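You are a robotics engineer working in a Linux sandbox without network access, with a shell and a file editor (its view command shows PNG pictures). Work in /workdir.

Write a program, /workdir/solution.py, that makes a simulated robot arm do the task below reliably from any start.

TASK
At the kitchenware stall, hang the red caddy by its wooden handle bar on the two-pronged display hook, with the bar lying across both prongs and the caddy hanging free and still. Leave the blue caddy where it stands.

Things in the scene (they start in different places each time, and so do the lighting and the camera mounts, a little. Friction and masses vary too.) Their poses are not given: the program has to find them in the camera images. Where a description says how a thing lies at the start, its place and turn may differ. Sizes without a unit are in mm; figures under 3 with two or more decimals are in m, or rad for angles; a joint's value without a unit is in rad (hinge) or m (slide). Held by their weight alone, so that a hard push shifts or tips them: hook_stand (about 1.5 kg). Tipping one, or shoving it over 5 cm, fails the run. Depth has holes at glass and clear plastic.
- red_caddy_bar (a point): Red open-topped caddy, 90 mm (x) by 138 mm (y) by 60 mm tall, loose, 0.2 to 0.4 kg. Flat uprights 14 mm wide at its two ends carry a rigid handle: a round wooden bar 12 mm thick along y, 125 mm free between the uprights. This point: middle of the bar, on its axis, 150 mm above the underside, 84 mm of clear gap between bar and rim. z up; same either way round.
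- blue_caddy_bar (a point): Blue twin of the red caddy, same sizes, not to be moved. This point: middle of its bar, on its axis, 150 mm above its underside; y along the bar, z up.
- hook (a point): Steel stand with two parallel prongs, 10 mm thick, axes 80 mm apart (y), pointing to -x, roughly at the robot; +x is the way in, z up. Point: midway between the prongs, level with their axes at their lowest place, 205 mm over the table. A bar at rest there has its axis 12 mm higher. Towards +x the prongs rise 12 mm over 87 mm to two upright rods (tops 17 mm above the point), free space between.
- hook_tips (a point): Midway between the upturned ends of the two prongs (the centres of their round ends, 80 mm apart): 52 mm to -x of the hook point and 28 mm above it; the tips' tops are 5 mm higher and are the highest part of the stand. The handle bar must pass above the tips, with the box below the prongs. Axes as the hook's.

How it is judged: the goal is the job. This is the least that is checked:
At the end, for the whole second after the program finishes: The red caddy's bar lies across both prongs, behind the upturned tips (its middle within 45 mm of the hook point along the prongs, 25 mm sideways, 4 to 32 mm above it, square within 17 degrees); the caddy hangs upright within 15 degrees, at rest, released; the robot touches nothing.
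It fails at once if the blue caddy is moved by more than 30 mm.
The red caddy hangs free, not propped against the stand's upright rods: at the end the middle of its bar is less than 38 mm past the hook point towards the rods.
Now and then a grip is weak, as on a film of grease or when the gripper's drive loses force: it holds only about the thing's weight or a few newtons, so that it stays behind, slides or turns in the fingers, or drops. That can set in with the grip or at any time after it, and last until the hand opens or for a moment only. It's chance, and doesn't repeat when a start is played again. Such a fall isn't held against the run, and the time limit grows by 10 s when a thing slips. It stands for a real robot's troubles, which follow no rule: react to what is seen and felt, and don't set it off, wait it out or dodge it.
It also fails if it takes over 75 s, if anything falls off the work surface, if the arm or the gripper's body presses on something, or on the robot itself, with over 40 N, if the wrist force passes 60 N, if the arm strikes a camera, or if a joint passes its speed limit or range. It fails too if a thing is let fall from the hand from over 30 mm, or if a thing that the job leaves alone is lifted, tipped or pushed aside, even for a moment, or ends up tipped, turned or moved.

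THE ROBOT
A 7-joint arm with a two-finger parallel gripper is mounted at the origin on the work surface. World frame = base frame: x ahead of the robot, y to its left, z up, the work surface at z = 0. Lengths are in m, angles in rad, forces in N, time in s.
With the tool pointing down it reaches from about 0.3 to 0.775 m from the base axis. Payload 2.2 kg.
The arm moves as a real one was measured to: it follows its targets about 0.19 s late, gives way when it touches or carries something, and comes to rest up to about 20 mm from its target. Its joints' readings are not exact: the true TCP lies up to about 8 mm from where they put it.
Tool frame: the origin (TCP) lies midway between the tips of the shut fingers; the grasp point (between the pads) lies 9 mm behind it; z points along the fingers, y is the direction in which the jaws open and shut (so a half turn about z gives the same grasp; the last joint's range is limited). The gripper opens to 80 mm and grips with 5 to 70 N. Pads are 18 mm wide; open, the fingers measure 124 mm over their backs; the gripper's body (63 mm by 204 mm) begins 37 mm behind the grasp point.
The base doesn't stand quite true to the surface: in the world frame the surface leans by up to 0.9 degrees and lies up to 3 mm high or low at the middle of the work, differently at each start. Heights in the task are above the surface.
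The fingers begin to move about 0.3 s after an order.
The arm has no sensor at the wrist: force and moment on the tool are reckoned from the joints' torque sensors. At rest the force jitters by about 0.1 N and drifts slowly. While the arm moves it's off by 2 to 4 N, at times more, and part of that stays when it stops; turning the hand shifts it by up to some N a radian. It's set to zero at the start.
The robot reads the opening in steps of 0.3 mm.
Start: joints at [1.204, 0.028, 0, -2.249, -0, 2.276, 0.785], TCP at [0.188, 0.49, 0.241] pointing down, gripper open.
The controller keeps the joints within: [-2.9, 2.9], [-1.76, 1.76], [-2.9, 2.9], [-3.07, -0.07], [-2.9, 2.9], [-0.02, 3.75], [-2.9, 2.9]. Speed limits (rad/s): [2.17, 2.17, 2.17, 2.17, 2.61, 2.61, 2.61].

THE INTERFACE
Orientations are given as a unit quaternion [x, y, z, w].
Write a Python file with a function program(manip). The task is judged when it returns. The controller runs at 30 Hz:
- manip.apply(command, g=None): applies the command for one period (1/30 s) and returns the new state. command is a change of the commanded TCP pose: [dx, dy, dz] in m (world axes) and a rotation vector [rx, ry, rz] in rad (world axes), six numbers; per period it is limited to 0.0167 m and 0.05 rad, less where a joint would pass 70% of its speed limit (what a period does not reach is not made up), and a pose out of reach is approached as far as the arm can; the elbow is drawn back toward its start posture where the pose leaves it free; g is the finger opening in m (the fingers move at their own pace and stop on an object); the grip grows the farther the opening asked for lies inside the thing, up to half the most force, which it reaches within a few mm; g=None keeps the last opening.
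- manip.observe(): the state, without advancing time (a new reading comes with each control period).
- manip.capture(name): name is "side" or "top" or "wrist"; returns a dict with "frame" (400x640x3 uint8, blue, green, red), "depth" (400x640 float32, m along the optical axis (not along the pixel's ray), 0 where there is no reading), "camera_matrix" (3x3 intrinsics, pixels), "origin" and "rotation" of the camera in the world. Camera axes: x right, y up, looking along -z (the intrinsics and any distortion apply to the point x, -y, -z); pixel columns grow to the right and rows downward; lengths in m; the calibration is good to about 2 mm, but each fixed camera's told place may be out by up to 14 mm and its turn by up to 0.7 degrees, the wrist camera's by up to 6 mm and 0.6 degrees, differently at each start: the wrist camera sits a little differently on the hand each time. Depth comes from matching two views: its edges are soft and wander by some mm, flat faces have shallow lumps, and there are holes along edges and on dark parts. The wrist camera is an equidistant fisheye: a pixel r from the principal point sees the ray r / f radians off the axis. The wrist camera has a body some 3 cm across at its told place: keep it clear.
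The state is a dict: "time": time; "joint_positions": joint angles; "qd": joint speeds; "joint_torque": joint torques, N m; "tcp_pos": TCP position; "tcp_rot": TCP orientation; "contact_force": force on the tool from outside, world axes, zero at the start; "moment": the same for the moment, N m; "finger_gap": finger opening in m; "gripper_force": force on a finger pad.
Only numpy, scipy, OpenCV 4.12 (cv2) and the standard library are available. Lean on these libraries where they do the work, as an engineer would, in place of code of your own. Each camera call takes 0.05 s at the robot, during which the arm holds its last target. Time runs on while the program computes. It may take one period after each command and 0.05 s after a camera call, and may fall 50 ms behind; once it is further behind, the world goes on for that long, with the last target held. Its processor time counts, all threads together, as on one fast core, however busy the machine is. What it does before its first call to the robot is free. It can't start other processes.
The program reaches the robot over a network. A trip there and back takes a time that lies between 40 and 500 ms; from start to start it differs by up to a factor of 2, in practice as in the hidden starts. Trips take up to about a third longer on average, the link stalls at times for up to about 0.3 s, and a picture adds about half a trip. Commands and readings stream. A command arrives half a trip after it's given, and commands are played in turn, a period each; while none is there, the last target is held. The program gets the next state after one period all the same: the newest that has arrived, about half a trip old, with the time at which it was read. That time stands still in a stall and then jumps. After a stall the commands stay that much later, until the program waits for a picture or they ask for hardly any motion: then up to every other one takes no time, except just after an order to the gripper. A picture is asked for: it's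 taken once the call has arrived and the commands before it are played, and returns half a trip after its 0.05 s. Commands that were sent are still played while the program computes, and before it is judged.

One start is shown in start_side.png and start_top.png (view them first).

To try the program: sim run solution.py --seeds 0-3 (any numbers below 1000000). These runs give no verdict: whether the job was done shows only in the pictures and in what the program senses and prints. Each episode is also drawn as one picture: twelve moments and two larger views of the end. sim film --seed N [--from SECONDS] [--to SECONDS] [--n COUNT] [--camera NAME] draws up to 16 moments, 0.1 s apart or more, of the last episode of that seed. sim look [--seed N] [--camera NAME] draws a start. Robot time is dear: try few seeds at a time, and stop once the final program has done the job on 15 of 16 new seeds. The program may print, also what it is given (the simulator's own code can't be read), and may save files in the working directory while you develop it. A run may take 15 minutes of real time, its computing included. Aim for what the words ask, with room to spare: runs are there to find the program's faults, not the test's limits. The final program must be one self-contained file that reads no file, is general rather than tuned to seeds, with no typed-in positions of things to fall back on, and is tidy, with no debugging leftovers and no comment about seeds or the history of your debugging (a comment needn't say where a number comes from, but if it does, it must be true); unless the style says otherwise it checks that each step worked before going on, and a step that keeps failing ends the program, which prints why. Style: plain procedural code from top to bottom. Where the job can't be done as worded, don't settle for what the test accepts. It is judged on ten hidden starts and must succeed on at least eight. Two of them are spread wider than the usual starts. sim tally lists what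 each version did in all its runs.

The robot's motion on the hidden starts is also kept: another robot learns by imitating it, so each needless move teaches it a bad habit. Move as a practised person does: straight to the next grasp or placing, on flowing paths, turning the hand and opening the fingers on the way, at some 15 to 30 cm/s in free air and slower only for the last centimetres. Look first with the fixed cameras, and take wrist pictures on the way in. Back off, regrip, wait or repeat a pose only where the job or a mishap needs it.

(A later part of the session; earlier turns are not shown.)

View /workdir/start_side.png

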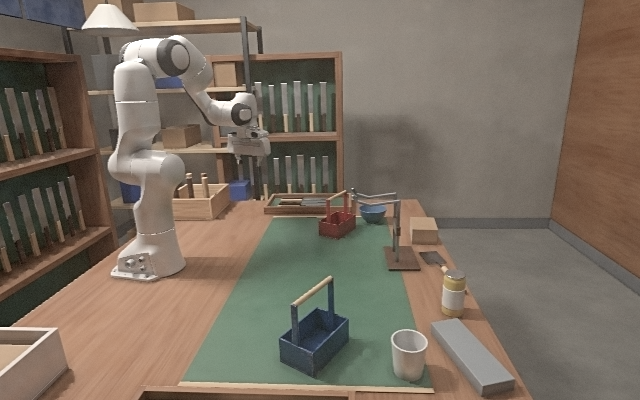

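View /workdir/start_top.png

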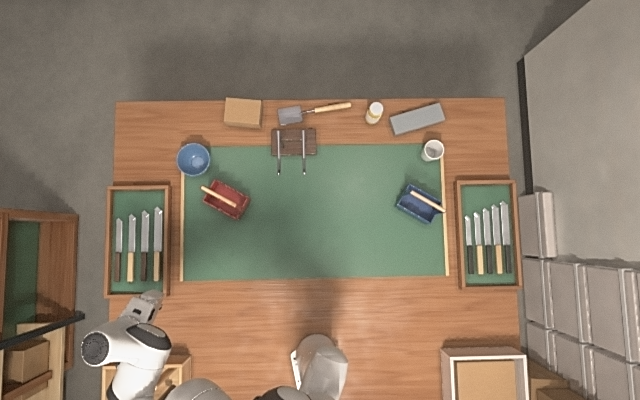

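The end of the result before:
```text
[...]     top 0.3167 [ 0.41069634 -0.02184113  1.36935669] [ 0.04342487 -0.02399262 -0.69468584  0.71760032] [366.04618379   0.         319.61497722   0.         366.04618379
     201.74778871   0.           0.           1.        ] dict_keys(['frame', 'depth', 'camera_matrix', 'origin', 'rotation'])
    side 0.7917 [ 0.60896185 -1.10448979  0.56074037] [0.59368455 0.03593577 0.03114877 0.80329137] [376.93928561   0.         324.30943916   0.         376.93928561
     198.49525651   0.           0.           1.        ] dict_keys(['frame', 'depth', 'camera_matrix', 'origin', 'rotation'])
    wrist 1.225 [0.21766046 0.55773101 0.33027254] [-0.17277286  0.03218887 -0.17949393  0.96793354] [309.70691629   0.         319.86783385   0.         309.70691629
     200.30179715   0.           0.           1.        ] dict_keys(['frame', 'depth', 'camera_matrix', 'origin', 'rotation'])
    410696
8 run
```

```bash
cd /workdir; cat > v.py <<'E'
import pickle,cv2,numpy as np
ks=[453288,442718,440290,435311,440432,440018,478046,410696]
D=[pickle.load(open(f'data/start_{k}.pkl','rb')) for k in ks]
if __name__=='__main__':
  t=[cv2.resize(d['top']['frame'][80:310,140:500],None,fx=1.6,fy=1.6) for d in D]
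  cv2.imwrite('a.png',np.vstack([np.hstack(t[i:i+2]) for i in range(0,8,2)]))
  def dep(c,a,b):
    x=cv2.applyColorMap(np.clip((c['depth']-a)/(b-a)*255,0,255).astype('u1'),cv2.COLORMAP_TURBO);x[c['depth']==0]=0;return x
  d=D[0]
  up=lambda x:cv2.resize(x,(640,400),interpolation=cv2.INTER_NEAREST)
  cv2.imwrite('b.png',np.vstack([np.hstack([up(d['top']['frame'][110:235,160:360]),up(dep(d['top'],1.1,1.42)[110:235,160:360])]),np.hstack([d['side']['frame'],dep(d['side'],.5,1.8)]),np.hstack([d['wrist']['frame'],dep(d['wrist'],0,.6)])]))
E
python3 v.py
```

View /workdir/a.png

View /workdir/b.png

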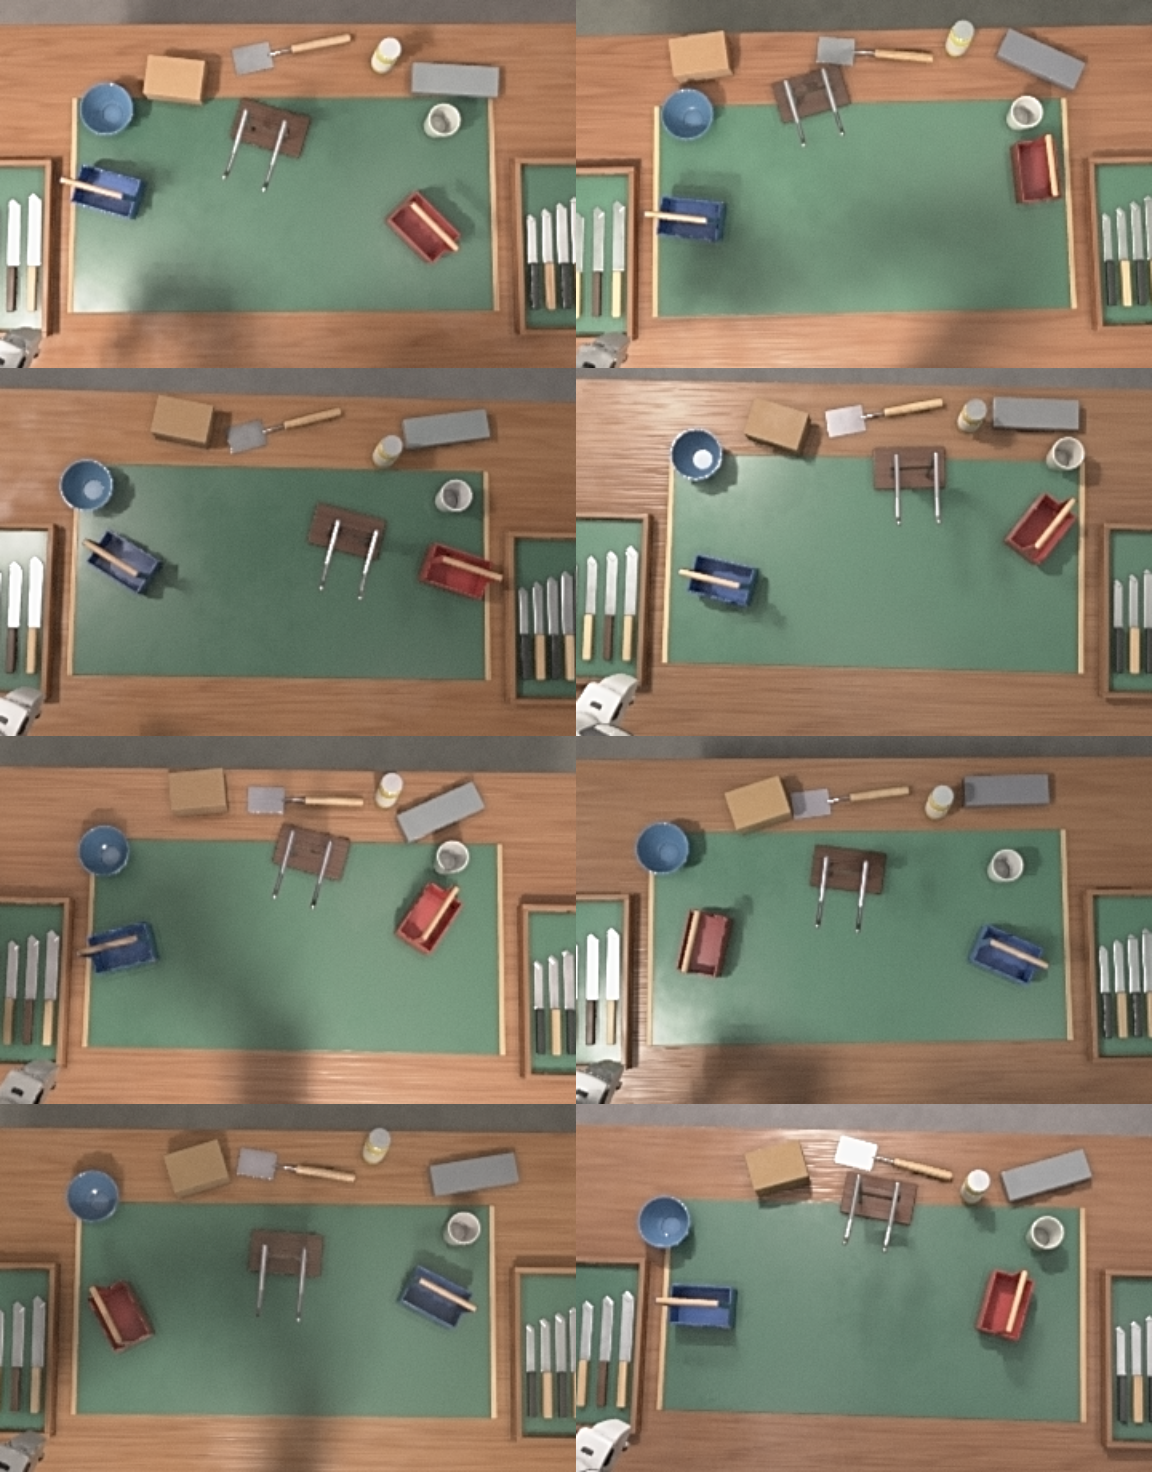

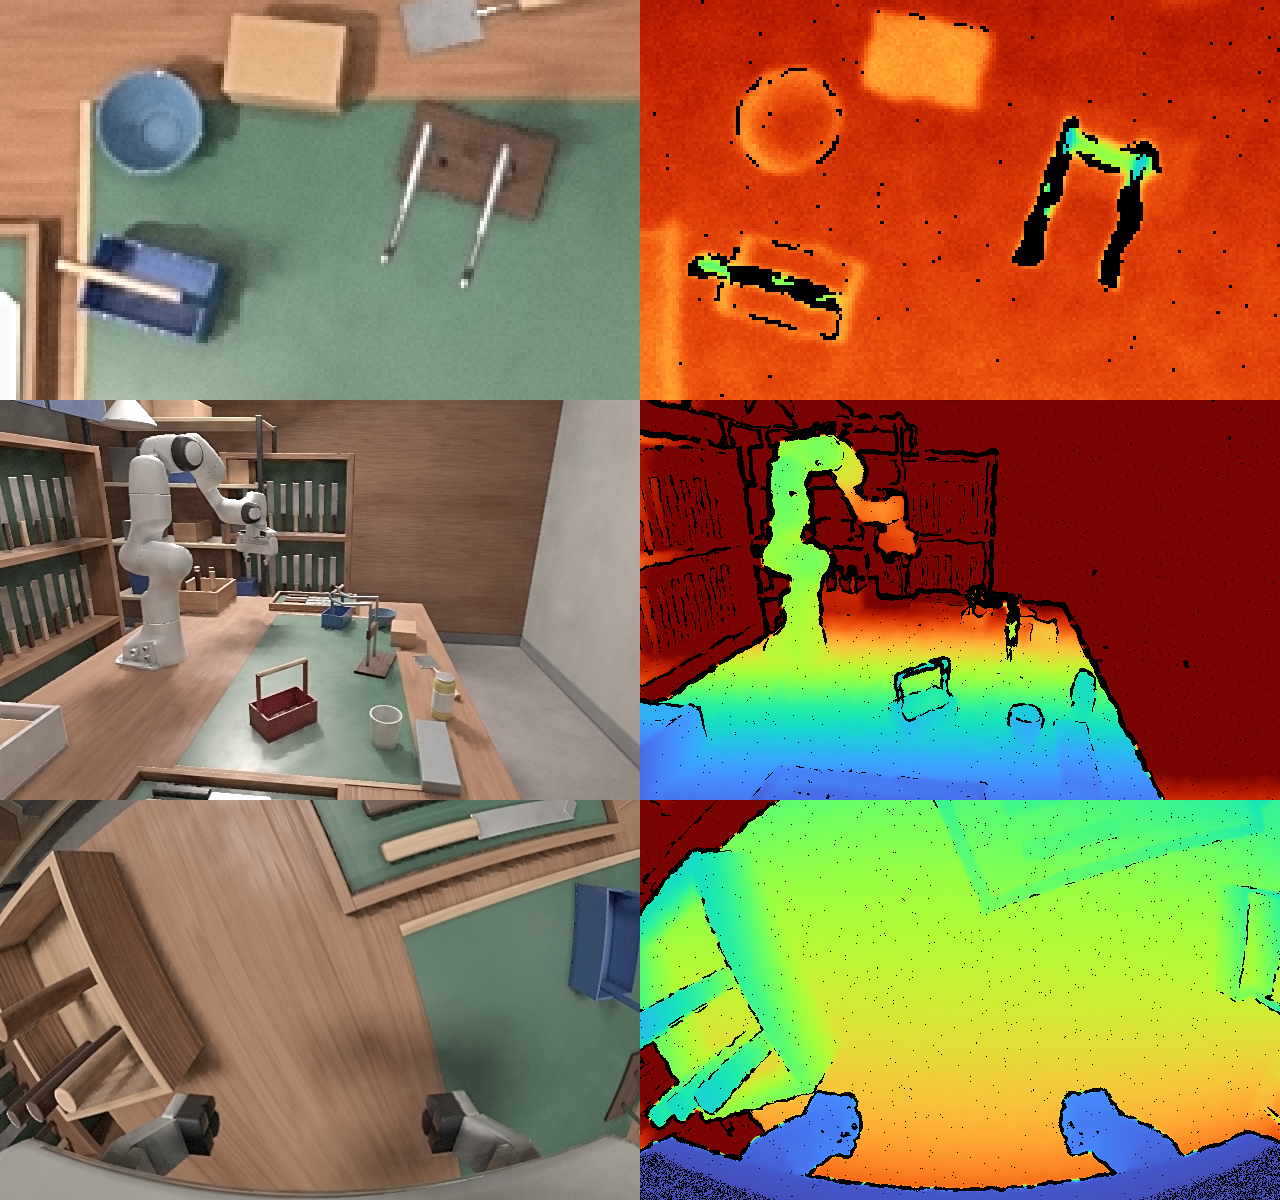

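```bash
cd /workdir; cat > geo.py <<'E'
import cv2
import numpy as np
from scipy.spatial.transform import Rotation

def project(shot, points):
    local = (points - shot["origin"]) @ Rotation.from_quat(shot["rotation"]).as_matrix() * [1, -1, -1]
    xy, z = local[..., :2], local[..., 2:]
    if shot["fisheye"]:
        r = np.linalg.norm(xy, axis=-1, keepdims=True) + 1e-9
        xy = xy / r * np.arctan2(r, z)
    else:
        xy = xy / z
    k = shot["camera_matrix"]
    return xy * [k[0, 0], k[1, 1]] + k[:2, 2]

def cloud(shot):
    k = shot["camera_matrix"]
    v, u = np.indices(shot["depth"].shape, dtype=np.float32)
    x, y = (u - k[0, 2]) / k[0, 0], (v - k[1, 2]) / k[1, 1]
    if shot["fisheye"]:
        r = np.hypot(x, y) + 1e-9
        s = np.tan(r) / r
        x, y = x * s, y * s
    d = shot["depth"]
    return np.dstack([x * d, -y * d, -d]) @ Rotation.from_quat(shot["rotation"]).as_matrix().T + shot["origin"]

def fit_plane(p):
    a=np.c_[p[:,:2],np.ones(len(p))]
    c=np.array([0,0,np.median(p[:,2])])
    for tol in (.02,.008,.004):
        k=abs(p[:,2]-a@c)<tol
        c=np.linalg.lstsq(a[k],p[k,2],rcond=None)[0]
    return c
E
cat > t1.py <<'E'
from geo import *
from v import D
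rows=[];fs=[]
for d in D:
    s=d['top'];s['fisheye']=False
    P=cloud(s);m=(s['depth']>0)&(abs(P[...,0]-.5)<.25)&(abs(P[...,1])<.45)
    c=fit_plane(P[m]);print(c)
    X,Y=np.meshgrid(np.arange(.25,.9,.002),np.arange(-.55,.55,.002),indexing='ij')
    uv=project(s,np.dstack([X,Y,c[0]*X+c[1]*Y+c[2]+.21])).astype('f4')
    im=cv2.remap(s['frame'],uv,None,cv2.INTER_LINEAR)
    H=P[...,2]-(P[...,:2]@c[:2]+c[2])
    hi=((H>.1)|(s['depth']==0)).astype('u1')*255
    hsv=cv2.cvtColor(im,cv2.COLOR_BGR2HSV)
    red=(((hsv[...,0]<6)|(hsv[...,0]>170))&(hsv[...,1]>110)).astype('u1')*255
    th=cv2.morphologyEx(im[...,0],cv2.MORPH_TOPHAT,np.ones((9,9),'u1'))
    rows.append(np.hstack([im,np.dstack([cv2.remap(hi,uv,None,cv2.INTER_LINEAR)//2,cv2.add(th,th),red])])[30:290])
    w=d['wrist'];w['fisheye']=True
    st=d['s'];L=(cloud(w)-st['tcp_pos'])@Rotation.from_quat(st['tcp_rot']).as_matrix()
    m=(w['depth']>0)&(abs(L[...,0])<.025)&(abs(L[...,1])<.08)&(L[...,2]>-.045)&(L[...,2]<.02)
    fs.append(L[m])
cv2.imwrite('a.png',np.vstack(rows[:6]))
img=np.full((1400,1600,3),255,'u1')
for i,f in enumerate(fs):
    ox,oy=(i%2)*800,(i//2)*350
    for p in f:
        img[int(oy+200+p[2]*4000),int(ox+300+p[1]*4000)%1600]=0
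        img[int(oy+200+p[2]*4000),int(ox+700+p[0]*4000)%1600]=(255,0,0) if p[1]>0 else (0,0,255)
    cv2.line(img,(ox,oy+200),(ox+800,oy+200),(0,200,0))
    for x in (140,460,700):cv2.line(img,(ox+x,oy),(ox+x,oy+300),(0,200,0))
cv2.imwrite('b.png',img)
E
python3 t1.py
```

View /workdir/a.png

View /workdir/b.png

```text
[-0.00314546  0.01053076  0.00542289]
[-0.01540891  0.01052236  0.00823274]
[0.00951513 0.01254187 0.01041795]
[ 0.01603799 -0.00257592 -0.00721849]
[-0.01074612 -0.00246626 -0.00401677]
[ 0.0009575   0.01363111 -0.00286632]
[-0.00738071 -0.00560639  0.00565309]
[ 0.0157668   0.00910371 -0.00492627]
```

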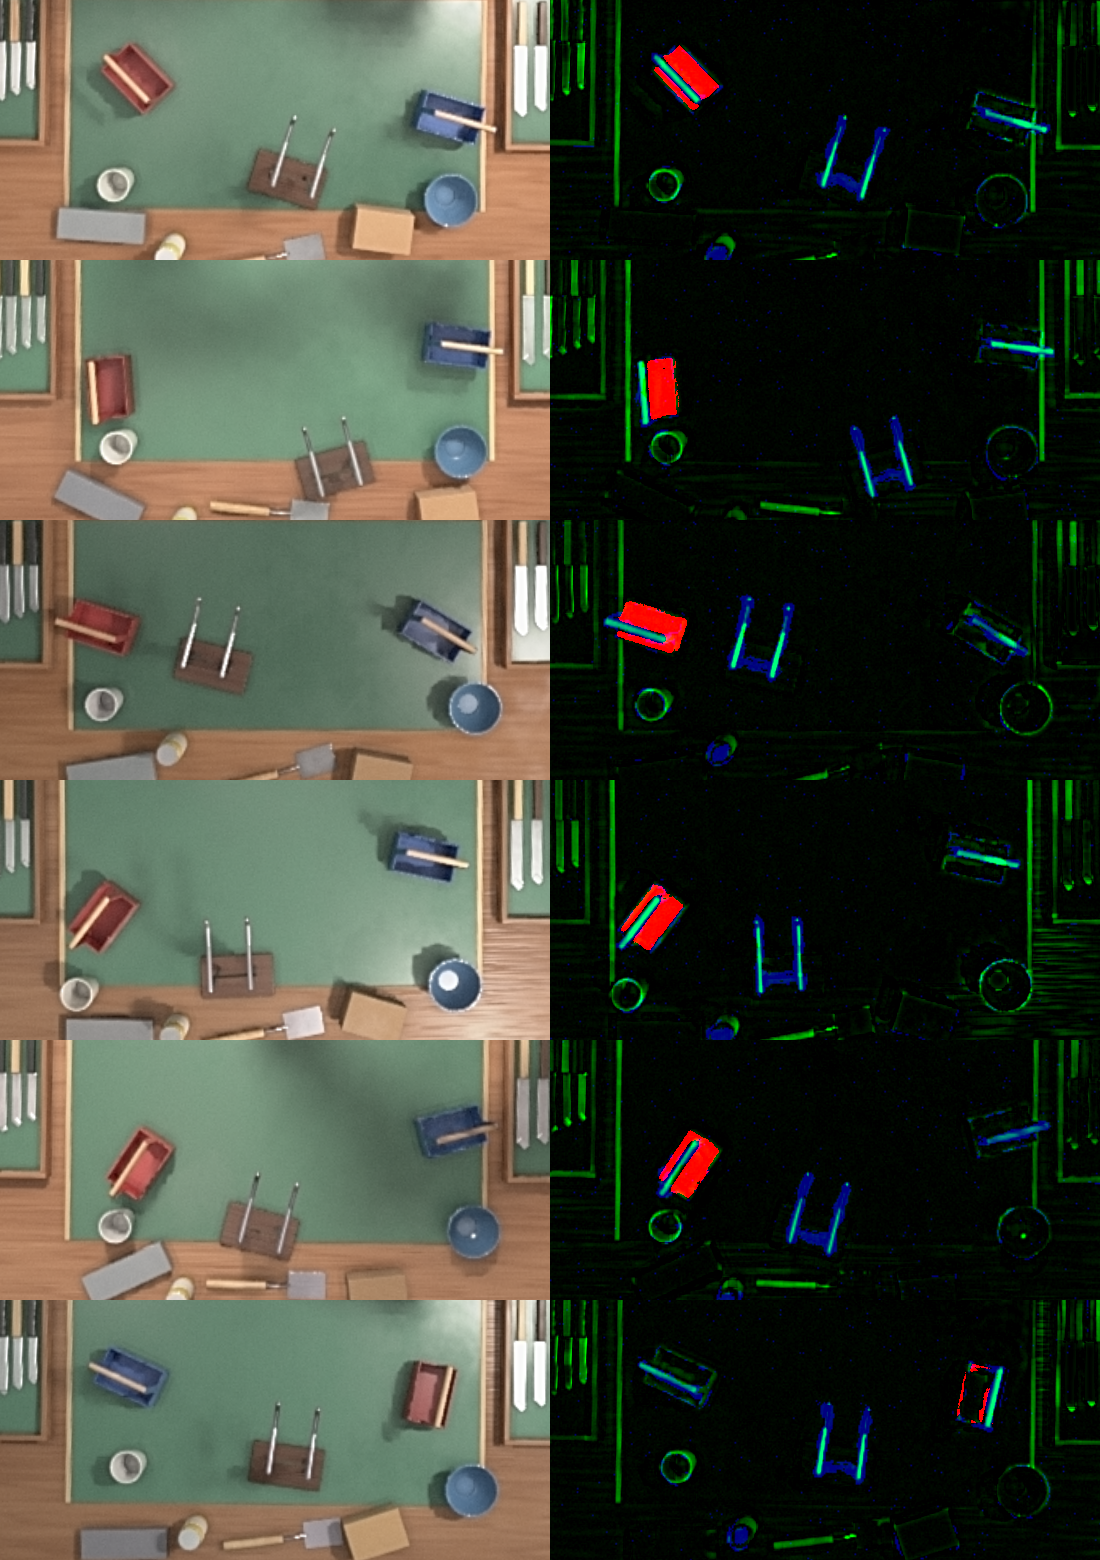

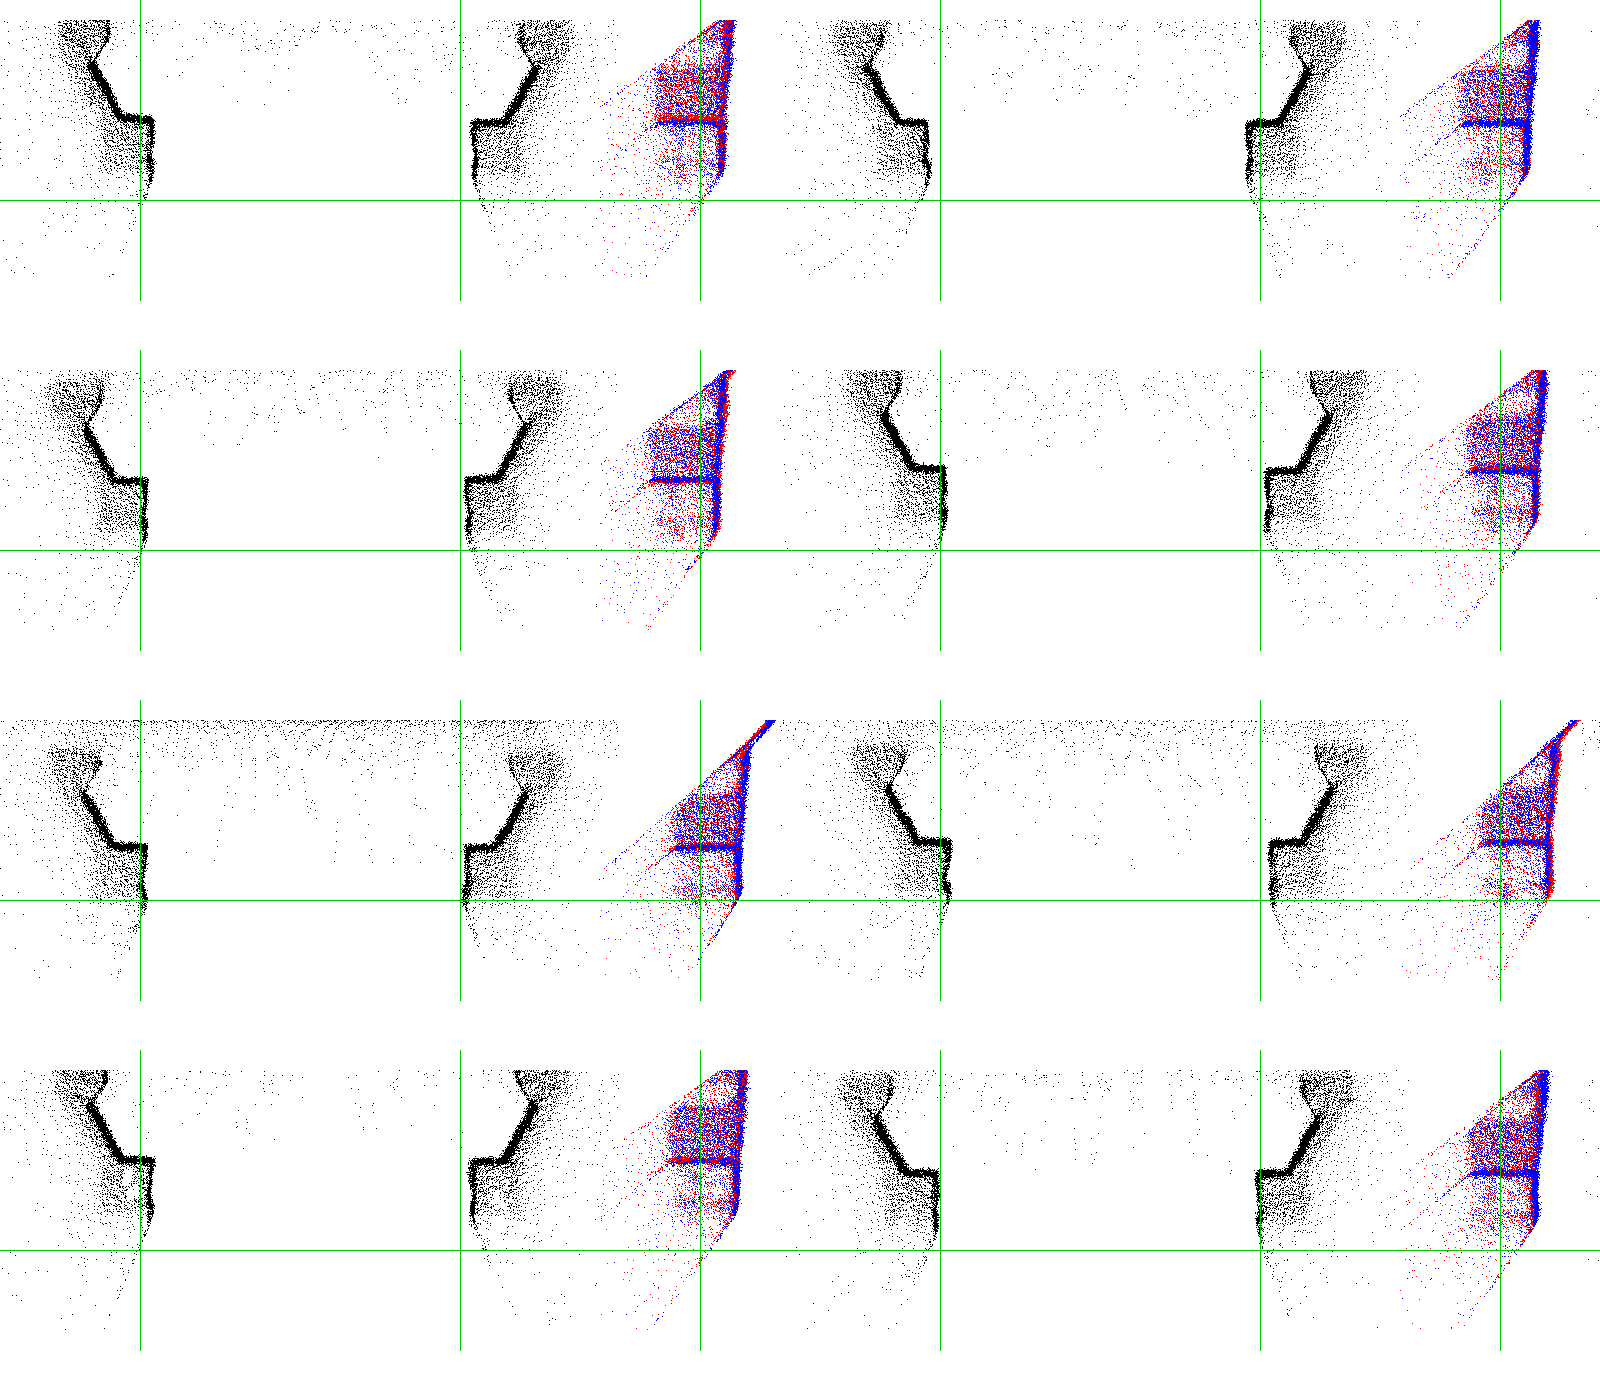

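```bash
cd /workdir; cat > coarse.py <<'E'
def unit(yaw):
    return np.array([np.cos(yaw), np.sin(yaw), 0.0])

def plan_view(shot, image, plane, height, low, high, step):
    x, y = np.meshgrid(np.arange(low[0], high[0], step), np.arange(low[1], high[1], step), indexing="ij")
    pixels = project(shot, np.dstack([x, y, plane[0] * x + plane[1] * y + plane[2] + height]))
    return cv2.remap(image, pixels.astype(np.float32), None, cv2.INTER_LINEAR)

def match_rods(view, low, step, offsets, length, yaws):
    half = int((length / 2 + 0.035) / step)
    x, y = np.mgrid[-half:half + 1, -half:half + 1] * step
    best = (-np.inf, None, None)
    for yaw in yaws:
        along, across = x * np.cos(yaw) + y * np.sin(yaw), y * np.cos(yaw) - x * np.sin(yaw)
        side = np.min([abs(across - o) for o in offsets], axis=0)
        distance = np.hypot(side, np.maximum(abs(along) - length / 2 + 0.005, 0))
        rod, halo = np.exp(-(distance / 0.007) ** 2), np.exp(-(distance / 0.022) ** 2)
        scores = cv2.filter2D(view, -1, (rod / rod.sum() - halo / halo.sum()).astype(np.float32))
        index = np.unravel_index(scores.argmax(), scores.shape)
        if scores[index] > best[0]:
            best = (scores[index], np.asarray(low[:2]) + step * np.array(index), yaw)
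    return best

def redness(frame):
    b, g, r = cv2.split(frame.astype(np.float32))
    return np.clip((r - g - 1.5 * abs(g - b)) / (r + 20), 0, 0.4)

def survey(shot):
    P=cloud(shot);m=(shot['depth']>0)&(abs(P[...,0]-.5)<.25)&(abs(P[...,1])<.45)
    plane=fit_plane(P[m][::7])
    H=P[...,2]-(P[...,:2]@plane[:2]+plane[2])
    raised=(((H>.1)&(H<.26))|(shot['depth']==0)).astype('f4')
    ridge=cv2.morphologyEx(cv2.cvtColor(shot['frame'],cv2.COLOR_BGR2GRAY),cv2.MORPH_TOPHAT,np.ones((7,7),'u1'))
    ev=raised+np.minimum(ridge/np.float32(60),1)*cv2.dilate(raised,np.ones((3,3)))
    low,high=np.array([.2,-.6]),np.array([.9,.6])
    red=cv2.GaussianBlur(plan_view(shot,redness(shot['frame']),plane,.04,low,high,.005),None,6)
    c=low+.005*np.array(np.unravel_index(red.argmax(),red.shape))
    sb,pb,yb=match_rods(plan_view(shot,ev,plane,.15,c-.11,c+.11,.003),c-.11,.003,[0],.138,np.radians(np.arange(0,180,4)))
    sh,ph,yh=match_rods(plan_view(shot,ev,plane,.215,low,high,.005),low,.005,[-.04,.04],.149,np.radians(np.arange(-48,49,4)))
    print('red',red.max(),c,'bar',sb,pb,np.degrees(yb),'hook',sh,ph,np.degrees(yh))
    return plane,np.r_[pb,pb@plane[:2]+plane[2]+.15],yb,np.r_[ph,ph@plane[:2]+plane[2]+.205]-.0175*unit(yh),yh
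E
cat geo.py coarse.py > t2.py; cat >> t2.py <<'E'
from v import D
import time
for d in D:
    d['top']['fisheye']=False;t=time.process_time();survey(d['top']);print(time.process_time()-t)
E
OMP_NUM_THREADS=1 python3 t2.py
cat geo.py coarse.py > exp.py; cat >> exp.py <<'E'
import pickle
from scipy.interpolate import BSpline
def down(yaw): return Rotation.from_euler('z',yaw)*Rotation.from_euler('x',np.pi)
def program(manip):
    log=[];shots=[]
    def cap(n):
        s=manip.capture(n);s['fisheye']=n=='wrist';s['state']=manip.observe();shots.append(s);return s
    top=cap('top');plane,bar,yb,hook,yh=survey(top)
    s=manip.observe();cur=np.r_[s['tcp_pos'],1.204]
    def go(pts,g=None,v=.25):
        nonlocal cur
        c=np.array([cur]+pts);k=min(len(c)-1,3)
        sp=BSpline(np.r_[[0]*k,np.linspace(0,1,len(c)-k+1),[1]*k],c,k)
        L=np.linalg.norm(np.diff(c*[1,1,1,.2],axis=0),axis=1).sum()
        n=int(max(L/v*1.3,.7)*30)
        for i in range(1,n+1):
            p=sp((1-np.cos(np.pi*i/n))/2);d=p-cur;cur=p
            log.append((cur.copy(),manip.apply([*d[:3],0,0,d[3]],g)))
    def wait(t,g=None):
        for i in range(int(t*30)):log.append((cur.copy(),manip.apply(np.zeros(6),g)))
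    if yb>2.6: yb-=np.pi
    go([np.r_[bar+[0,0,.07],yb]]);cap('wrist');wait(1);w=cap('wrist')
    P=cloud(w);h=P[...,2]-bar[2]
    m=(w['depth']>0)&(abs(h)<.02)&(np.linalg.norm(P-bar,axis=2)<.06)
    n=unit(yb+np.pi/2);off=np.median((P[m]-bar)@n)*n;off[2]=np.median(h[m])-.005;print('off',off)
    bar=bar+off;hook=hook+off
    e=cur[:3]-manip.observe()['tcp_pos']
    go([np.r_[bar+e+[0,0,.02],yb],np.r_[bar+e-[0,0,.009],yb]],v=.1);wait(.7);cap('wrist');wait(1.2,0.);cap('wrist')
    go([cur+[0,0,.06,0]],v=.15);wait(1)
    a=unit(yh);y2=yh+np.pi/2
    go([np.r_[hook-.25*a+[0,0,.07],y2],np.r_[hook-.14*a+[0,0,.055],y2]]);cap('wrist');wait(1);cap('wrist')
    go([np.r_[hook-.105*a+[0,0,.055],y2]]);wait(1);cap('wrist');cap('top');cap('side')
    pickle.dump((log,shots,(plane,bar,yb,hook,yh)),open('/workdir/data/exp_%d.pkl'%int(top['origin'][0]*1e6),'wb'))
E
sim run exp.py --seeds 0,5,7
```

```text
red 0.26493323 [ 0.455 -0.31 ] bar 0.94490635 [ 0.468 -0.312] 44.0 hook 0.74296284 [0.62  0.055] -16.0
0.14917893600000004
red 0.26650587 [ 0.585 -0.375] bar 0.8588004 [ 0.583 -0.386] 4.0 hook 0.74443024 [0.705 0.115] 16.0
0.12996790599999997
red 0.27969572 [ 0.53 -0.39] bar 0.9352978 [ 0.534 -0.401] 72.0 hook 0.7662737 [ 0.55 -0.13] -16.0
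0.12543218699999992
red 0.2627835 [ 0.605 -0.385] bar 0.9244193 [ 0.603 -0.39 ] 144.0 hook 0.72461665 [ 0.66 -0.09] 4.0
0.11422082099999997
red 0.26593944 [ 0.58  -0.305] bar 0.84783477 [ 0.572 -0.31 ] 144.0 hook 0.70031345 [ 0.655 -0.015] -16.0
0.11482361299999999
red 0.20085286 [0.515 0.34 ] bar 0.93452585 [0.51  0.353] 168.0 hook 0.7383234 [0.595 0.035] -8.0
0.12720834800000014
red 0.21849535 [0.505 0.365] bar 0.93099713 [0.494 0.369] 28.0 hook 0.74752104 [0.565 0.   ] -4.0
0.1550593199999999
red 0.28759265 [ 0.535 -0.295] bar 0.90621734 [ 0.533 -0.303] 164.0 hook 0.727914 [0.7 0. ] -8.0
0.15694090100000002
seed 0: ran (21.44 s, 0.12 s of it while the program computed)
  peaks (forces smoothed over 0.04 s; joint_speed as a share of its limit): {'wrist_N': 4.29, 'joint_speed': 0.26}
  printed:
    red 0.26493323 [ 0.455 -0.31 ] bar 0.94490635 [ 0.468 -0.312] 44.0 hook 0.74296284 [0.62  0.055] -16.0
    off [ 0.00443785 -0.00459553  0.00485133]
seed 5: ran (18.0 s, 0.08 s of it while the program computed)
  peaks (forces smoothed over 0.04 s; joint_speed as a share of its limit): {'wrist_N': 3.84, 'joint_speed': 0.5}
  printed:
    red 0.20085286 [0.515 0.34 ] bar 0.93452585 [0.51  0.353] 168.0 hook 0.7383234 [0.595 0.035] -8.0
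    off [-0.00075641 -0.00355864  0.00119923]
seed 7: ran (22.37 s, 0.1 s of it while the program computed)
  peaks (forces smoothed over 0.04 s; joint_speed as a share of its limit): {'wrist_N': 3.3, 'joint_speed': 0.28}
  printed:
    red 0.28759265 [ 0.535 -0.295] bar 0.90621734 [ 0.533 -0.303] 164.0 hook 0.727914 [0.7 0. ] -8.0
    off [-0.00160002 -0.00557992  0.00276187]
seed 0 drawn, picture: /workdir/pics/film_11_0.png
seed 5 drawn, picture: /workdir/pics/film_11_5.png
seed 7 drawn, picture: /workdir/pics/film_11_7.png
3 run
```

```bash
cd /workdir; cat > t3.py <<'E'
import pickle,cv2,numpy as np
from scipy.spatial.transform import Rotation as R
def dep(c,a,b):
    x=cv2.applyColorMap(np.clip((c['depth']-a)/(b-a)*255,0,255).astype('u1'),cv2.COLORMAP_TURBO);x[c['depth']==0]=0;return x
log,sh,_=pickle.load(open('data/exp_453288.pkl','rb'))
cv2.imwrite('a.png',np.vstack([np.hstack([sh[i]['frame'],dep(sh[i],0,.4)]) for i in (2,4,6,7)]))
np.set_printoptions(precision=1,suppress=True,linewidth=200)
for c,s in log[::6]:
    e=(R.from_quat(s['tcp_rot'])*(R.from_euler('z',c[3])*R.from_euler('x',np.pi)).inv()).as_rotvec(degrees=True)
    print('%.2f'%s['time'],c[:3]*1e3,(s['tcp_pos']-c[:3])*1e3,e,s['contact_force'],'%.1f %.1f'%(s['finger_gap']*1e3,s['gripper_force']))
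E
python3 t3.py; python3 -c "import matplotlib"
```

View /workdir/a.png

View /workdir/pics/film_11_0.png

```text
0.42 [188.1 489.5 238.3] [-0.   0.1  0. ] [-0.3  0.1  0. ] [-0.1 -0.4  0. ] 80.5 0.0
0.62 [190.  484.2 238.2] [-1.9  5.5  0.1] [-0.3  0.1  0.2] [-0.1 -0.5 -0.1] 80.5 0.0
0.82 [194.7 470.9 237.9] [-6.5 18.8  0.4] [-0.3  0.1  0.6] [-0.1 -0.5 -0.1] 80.5 0.0
1.04 [202.  449.9 237.4] [-12.9  38.3  -0.1] [-0.4  0.2  1.1] [-0.5  1.1  0.3] 80.5 0.0
1.22 [211.8 421.8 236.8] [-19.1  59.8  -3.5] [-0.9  0.4  1.3] [ 1.   1.3 -1.2] 80.5 0.0
1.41 [224.  386.9 236. ] [-24.8  79.4  -5.1] [-1.3  0.6  1.3] [-0.6  3.2 -1.4] 80.5 0.0
1.61 [238.2 346.1 235.1] [-28.9  95.2  -4.1] [-1.4  0.8  1.5] [ 0.   1.  -2.3] 80.5 0.0
1.85 [254.3 300.1 234.1] [-29.7 101.3  -3.1] [-1.3  1.1  1.5] [ 0.3  0.2 -1.1] 80.5 0.0
2.04 [271.8 249.8 233. ] [-34.7 116.7  -2.3] [-1.4  1.2  2. ] [-0.3  2.  -1.9] 80.5 0.0
2.22 [290.5 196.4 231.8] [-38.5 131.3  -1.8] [-1.5  1.3  2.5] [-2.6  0.3 -2.6] 80.5 0.0
2.42 [309.9 140.7 230.6] [-38.9 137.   -1.2] [-1.3  1.2  2.7] [-0.1  1.  -0.2] 80.5 0.0
2.63 [329.7  84.1 229.4] [-37.5 135.8  -0.8] [-0.9  1.   2.7] [ 1.6  0.2 -1.1] 80.5 0.0
2.81 [349.5  27.5 228.1] [-40.  143.5  -0.4] [-0.5  0.7  3. ] [-0.6  0.1 -2. ] 80.5 0.0
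2.99 [368.8 -27.8 226.9] [-41.6 146.4   0.1] [-0.1  0.4  3.2] [-0.2  1.2 -1.6] 80.5 0.0
3.21 [387.3 -80.8 225.7] [-43.8 137.2  -1. ] [0.3 0.4 2.9] [ 0.8  0.1 -1.5] 80.5 0.0
3.42 [ 404.6 -130.4  224.6] [-47.7 128.2   2.1] [1.2 0.1 2.6] [ 0.4 -0.5 -1.3] 80.5 0.0
3.65 [ 420.4 -175.6  223.6] [-45.9 113.6   5.4] [ 1.  -0.2  2.4] [ 0.   2.  -0.7] 80.5 0.0
3.83 [ 434.3 -215.5  222.8] [-45.6 110.9   5.7] [ 0.8 -0.4  2.4] [ 0.5  1.2 -1.1] 80.5 0.0
4.01 [ 446.1 -249.3  222. ] [-42.6 102.6   5.6] [ 0.9 -0.4  2.1] [ 1.6  0.7 -1.3] 80.5 0.0
4.25 [ 455.5 -276.3  221.4] [-34.   79.6   5.2] [ 0.8 -0.4  1.3] [3.2 0.1 0.1] 80.5 0.0
4.43 [ 462.4 -296.   221. ] [-28.7  65.2   4.4] [ 0.5 -0.5  0.8] [ 2.2  1.3 -0.1] 80.5 0.0
4.62 [ 466.6 -308.   220.7] [-22.5  47.5   3.1] [-0.2 -0.7  0.3] [-1.  -0.1 -0.4] 80.5 0.0
4.83 [ 468.  -312.   220.6] [-13.6  25.9   1. ] [-0.8 -0.8 -0.3] [ 1.8 -0.  -0.8] 80.5 0.0
5.49 [ 468.  -312.   220.6] [-3.   2.2 -2.1] [-1.2 -0.2 -0.9] [ 1.5 -0.5 -0.8] 80.5 0.0
5.70 [ 468.  -312.   220.6] [-2.7  2.5 -2. ] [-1.2 -0.2 -0.9] [ 1.1 -1.  -1.6] 80.5 0.0
5.91 [ 468.  -312.   220.6] [-2.   3.  -2.7] [-1.  -0.3 -0.9] [ 1.7 -0.4 -0.8] 80.5 0.0
6.11 [ 468.  -312.   220.6] [-1.5  3.1 -3.3] [-0.7 -0.4 -0.9] [ 1.3  0.8 -1.8] 80.5 0.0
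6.31 [ 468.  -312.   220.6] [-0.9  3.3 -3.8] [-0.5 -0.5 -0.9] [ 1.8  0.4 -1.5] 80.5 0.0
6.94 [ 468.9 -313.8  211.3] [-0.7  5.4  4.6] [ 0.  -0.8 -0.9] [ 0.5  1.2 -0.6] 80.5 0.0
7.16 [ 470.8 -317.4  189.2] [-2.4  9.2 26.7] [ 0.  -0.8 -0.9] [ 0.4  1.  -0. ] 80.5 0.0
7.34 [ 472.  -319.8  166.4] [-4.5 11.6 45.9] [ 0.3 -0.5 -0.9] [ 1.1 -1.4 -0.4] 80.5 0.0
7.55 [ 472.3 -320.3  152.9] [-6.3  9.6 43.6] [ 0.3  0.3 -1.1] [1.5 1.2 0.3] 80.5 0.0
7.74 [ 472.3 -320.3  151.2] [-5.5  6.1 22.3] [-0.1  0.8 -1.1] [ 2.   0.6 -0.1] 80.5 0.0
7.95 [ 472.3 -320.3  151.2] [-5.2  4.7  2.5] [-0.2  1.2 -1. ] [ 0.3 -0.7 -0.7] 80.5 0.0
8.10 [ 472.3 -320.3  151.2] [-5.   4.7 -2.2] [-0.2  1.2 -1. ] [ 2.8  1.  -0.3] 80.5 0.0
8.34 [ 472.3 -320.3  151.2] [-4.2  4.7 -2.4] [ 0.1  1.  -1. ] [ 0.9 -0.9  1.7] 80.5 0.0
8.96 [ 472.3 -320.3  151.2] [-3.4  5.1 -2.9] [ 0.5  0.7 -1.1] [ 1.1 -0.6  0.3] 80.5 0.0
9.16 [ 472.3 -320.3  151.2] [-3.2  5.2 -2.9] [ 0.5  0.7 -1.1] [ 0.9 -0.6  0.2] 80.5 0.0
9.36 [ 472.3 -320.3  151.2] [-2.9  5.5 -3.1] [ 0.6  0.6 -1.1] [ 1.7 -0.3  0.9] 75.7 0.0
9.53 [ 472.3 -320.3  151.2] [-3.   5.4 -3.3] [ 0.7  0.6 -1. ] [ 1.7 -1.1 -0. ] 59.7 0.0
9.76 [ 472.3 -320.3  151.2] [-3.   5.1 -3.5] [ 0.7  0.6 -0.8] [ 1.1 -2.4  0.1] 36.5 0.0
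9.96 [ 472.3 -320.3  151.2] [-2.9  5.1 -3.6] [ 0.7  0.6 -0.7] [ 1.2 -3.   1.5] 16.4 0.0
10.59 [ 472.3 -320.3  162.5] [ -2.7   4.8 -14.9] [ 0.8  0.5 -0.4] [ 0.6 -0.9  2.2] 11.3 34.7
10.78 [ 472.3 -320.3  187.8] [ -2.7   4.7 -40.3] [ 0.8  0.5 -0.4] [ 0.6 -1.1  1.4] 11.3 34.7
11.00 [ 472.3 -320.3  208.2] [ -1.6   3.8 -59.3] [ 0.6  0.4 -0.2] [ 1.7  0.  -5.9] 11.3 34.7
11.20 [ 472.3 -320.3  211.2] [  1.9   1.7 -47.8] [ 0.3 -0.   0.1] [ 0.7  0.1 -6.5] 11.3 34.7
11.40 [ 472.3 -320.3  211.2] [  3.4   0.9 -22.5] [ 0.4 -0.4  0.4] [ 1.9 -0.5 -3.9] 11.3 34.7
11.60 [ 472.3 -320.3  211.2] [  2.7   1.1 -11.4] [ 0.3 -0.6  0.4] [ 1.4  0.4 -3.1] 11.3 34.7
11.78 [ 472.3 -320.3  211.2] [  2.3   1.3 -11.5] [ 0.4 -0.5  0.5] [ 2.3 -0.2 -3.8] 11.3 34.7
11.99 [ 472.3 -320.3  211.2] [  2.3   1.4 -11.6] [ 0.4 -0.5  0.6] [ 3.3 -0.2 -4.5] 11.3 34.7
12.19 [ 471.7 -317.9  211.6] [  2.8  -1.  -12.1] [ 0.5 -0.5  0.4] [ 3.1 -0.3 -5. ] 11.3 34.7
12.40 [ 467.4 -299.3  214.6] [  7.2 -19.7 -15.2] [ 0.5 -0.5 -0.8] [ 2.2  0.1 -4.3] 11.3 34.7
12.60 [ 459.4 -264.1  220.3] [ 15.4 -54.3 -21. ] [ 0.5 -0.5 -3. ] [ 2.8  0.2 -4.1] 11.3 34.7
12.80 [ 449.2 -216.   228. ] [ 27.1 -93.1 -29.2] [ 0.7 -0.3 -5.4] [ 3.4 -0.8 -4.9] 11.3 34.7
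13.01 [ 438.5 -160.2  236.9] [  33.8 -119.9  -34.6] [ 1.1  0.1 -7.1] [ 2.8 -1.4 -3.3] 11.3 34.7
13.20 [ 429.  -101.9  246. ] [  36.7 -135.5  -35.4] [ 1.4  0.3 -8.3] [ 0.8 -2.5 -4.5] 11.3 34.7
13.38 [422.5 -46.5 254.4] [  35.7 -141.8  -34.8] [ 1.3  0.3 -8.9] [ 0.7  1.1 -5.2] 11.3 34.7
13.60 [420.    1.8 261.4] [  25.8 -122.9  -30.2] [ 0.7  0.6 -7.5] [ 0.2 -0.6 -3.3] 11.3 34.7
13.77 [421.9  40.3 266.5] [  15.2 -112.7  -27.1] [ 0.4  0.7 -7. ] [-0.3 -0.  -5.2] 11.3 34.7
13.99 [428.   67.8 269.8] [  1.2 -81.4 -20.6] [ 0.2  0.5 -5. ] [-0.6  1.6 -3.8] 11.3 34.7
14.20 [437.2  84.8 271.2] [-10.8 -55.5 -16.4] [ 0.   0.3 -3.2] [-2.2  0.7 -5.1] 11.3 34.7
14.41 [448.   93.2 271.3] [-22.8 -34.1 -14.2] [-0.2 -0.  -1.7] [-0.1 -0.3 -4.3] 11.3 34.7
14.60 [458.5  95.7 270.5] [-29.4 -18.7  -8.1] [-0.  -0.5 -0.7] [-0.9 -0.6 -4.5] 11.3 34.7
14.77 [467.   95.2 269.6] [-30.6  -7.8  -5.3] [ 0.3 -0.7 -0.1] [-1.1  1.6 -3.1] 11.3 34.7
14.98 [472.   94.1 268.9] [-24.6   1.   -5.9] [ 0.8 -0.4  0.5] [-3.1  1.3 -4.5] 11.3 34.7
15.62 [473.   93.8 268.8] [-4.6  0.1 -9.6] [ 1.1 -0.1  0.7] [-0.7 -0.4 -3.8] 11.3 34.7
15.83 [473.   93.8 268.8] [-4.3  0.6 -9.6] [ 1.1 -0.1  0.8] [-1.   0.7 -4.6] 11.3 34.7
16.03 [473.   93.8 268.8] [-4.3  0.6 -9.5] [ 1.1 -0.1  0.8] [-0.9  1.3 -4.5] 11.3 34.7
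16.23 [473.   93.8 268.8] [-4.3  0.5 -9.4] [ 1.1 -0.1  0.8] [-1.3  1.5 -4.4] 11.3 34.7
16.40 [473.   93.8 268.8] [-4.3  0.5 -9.3] [ 1.1 -0.1  0.8] [-2.1  1.2 -4.3] 11.3 34.7
17.08 [473.8  93.6 268.8] [-5.1  0.8 -9.2] [ 1.1 -0.1  0.8] [-1.3  1.7 -4.1] 11.3 34.7
17.28 [483.7  90.8 268.8] [-15.    3.7  -9.2] [ 1.1 -0.1  0.8] [-1.4  1.6 -4.4] 11.3 34.7
17.48 [498.3  86.6 268.8] [-29.2   7.6  -9.1] [ 1.1 -0.1  0.8] [-2.7 -0.5 -5.1] 11.3 34.7
17.64 [506.5  84.2 268.8] [-33.5   8.5  -8.5] [ 1.  -0.3  0.7] [-2.9 -0.3 -6.4] 11.3 34.7
17.88 [506.7  84.2 268.8] [-19.    3.8  -7.8] [ 1.  -0.5  0.3] [-1.2  0.5 -5.2] 11.3 34.7
18.07 [506.7  84.2 268.8] [-7.7  0.8 -8.9] [ 1.  -0.4 -0.1] [-0.8  2.  -3.5] 11.3 34.7
18.27 [506.7  84.2 268.8] [ -4.    0.8 -10.2] [ 1.  -0.2 -0.1] [-2.5 -0.1 -4.9] 11.3 34.7
18.47 [506.7  84.2 268.8] [ -3.9   1.6 -10.1] [ 1.  -0.2 -0. ] [-1.5 -1.5 -3.5] 11.3 34.7
18.69 [506.7  84.2 268.8] [ -3.8   1.6 -10. ] [ 1.  -0.2 -0. ] [-1.7 -1.  -3.3] 11.3 34.7
Traceback (most recent call last):
  File "<string>", line 1, in <module>
    import matplotlib
ModuleNotFoundError: No module named 'matplotlib'
```

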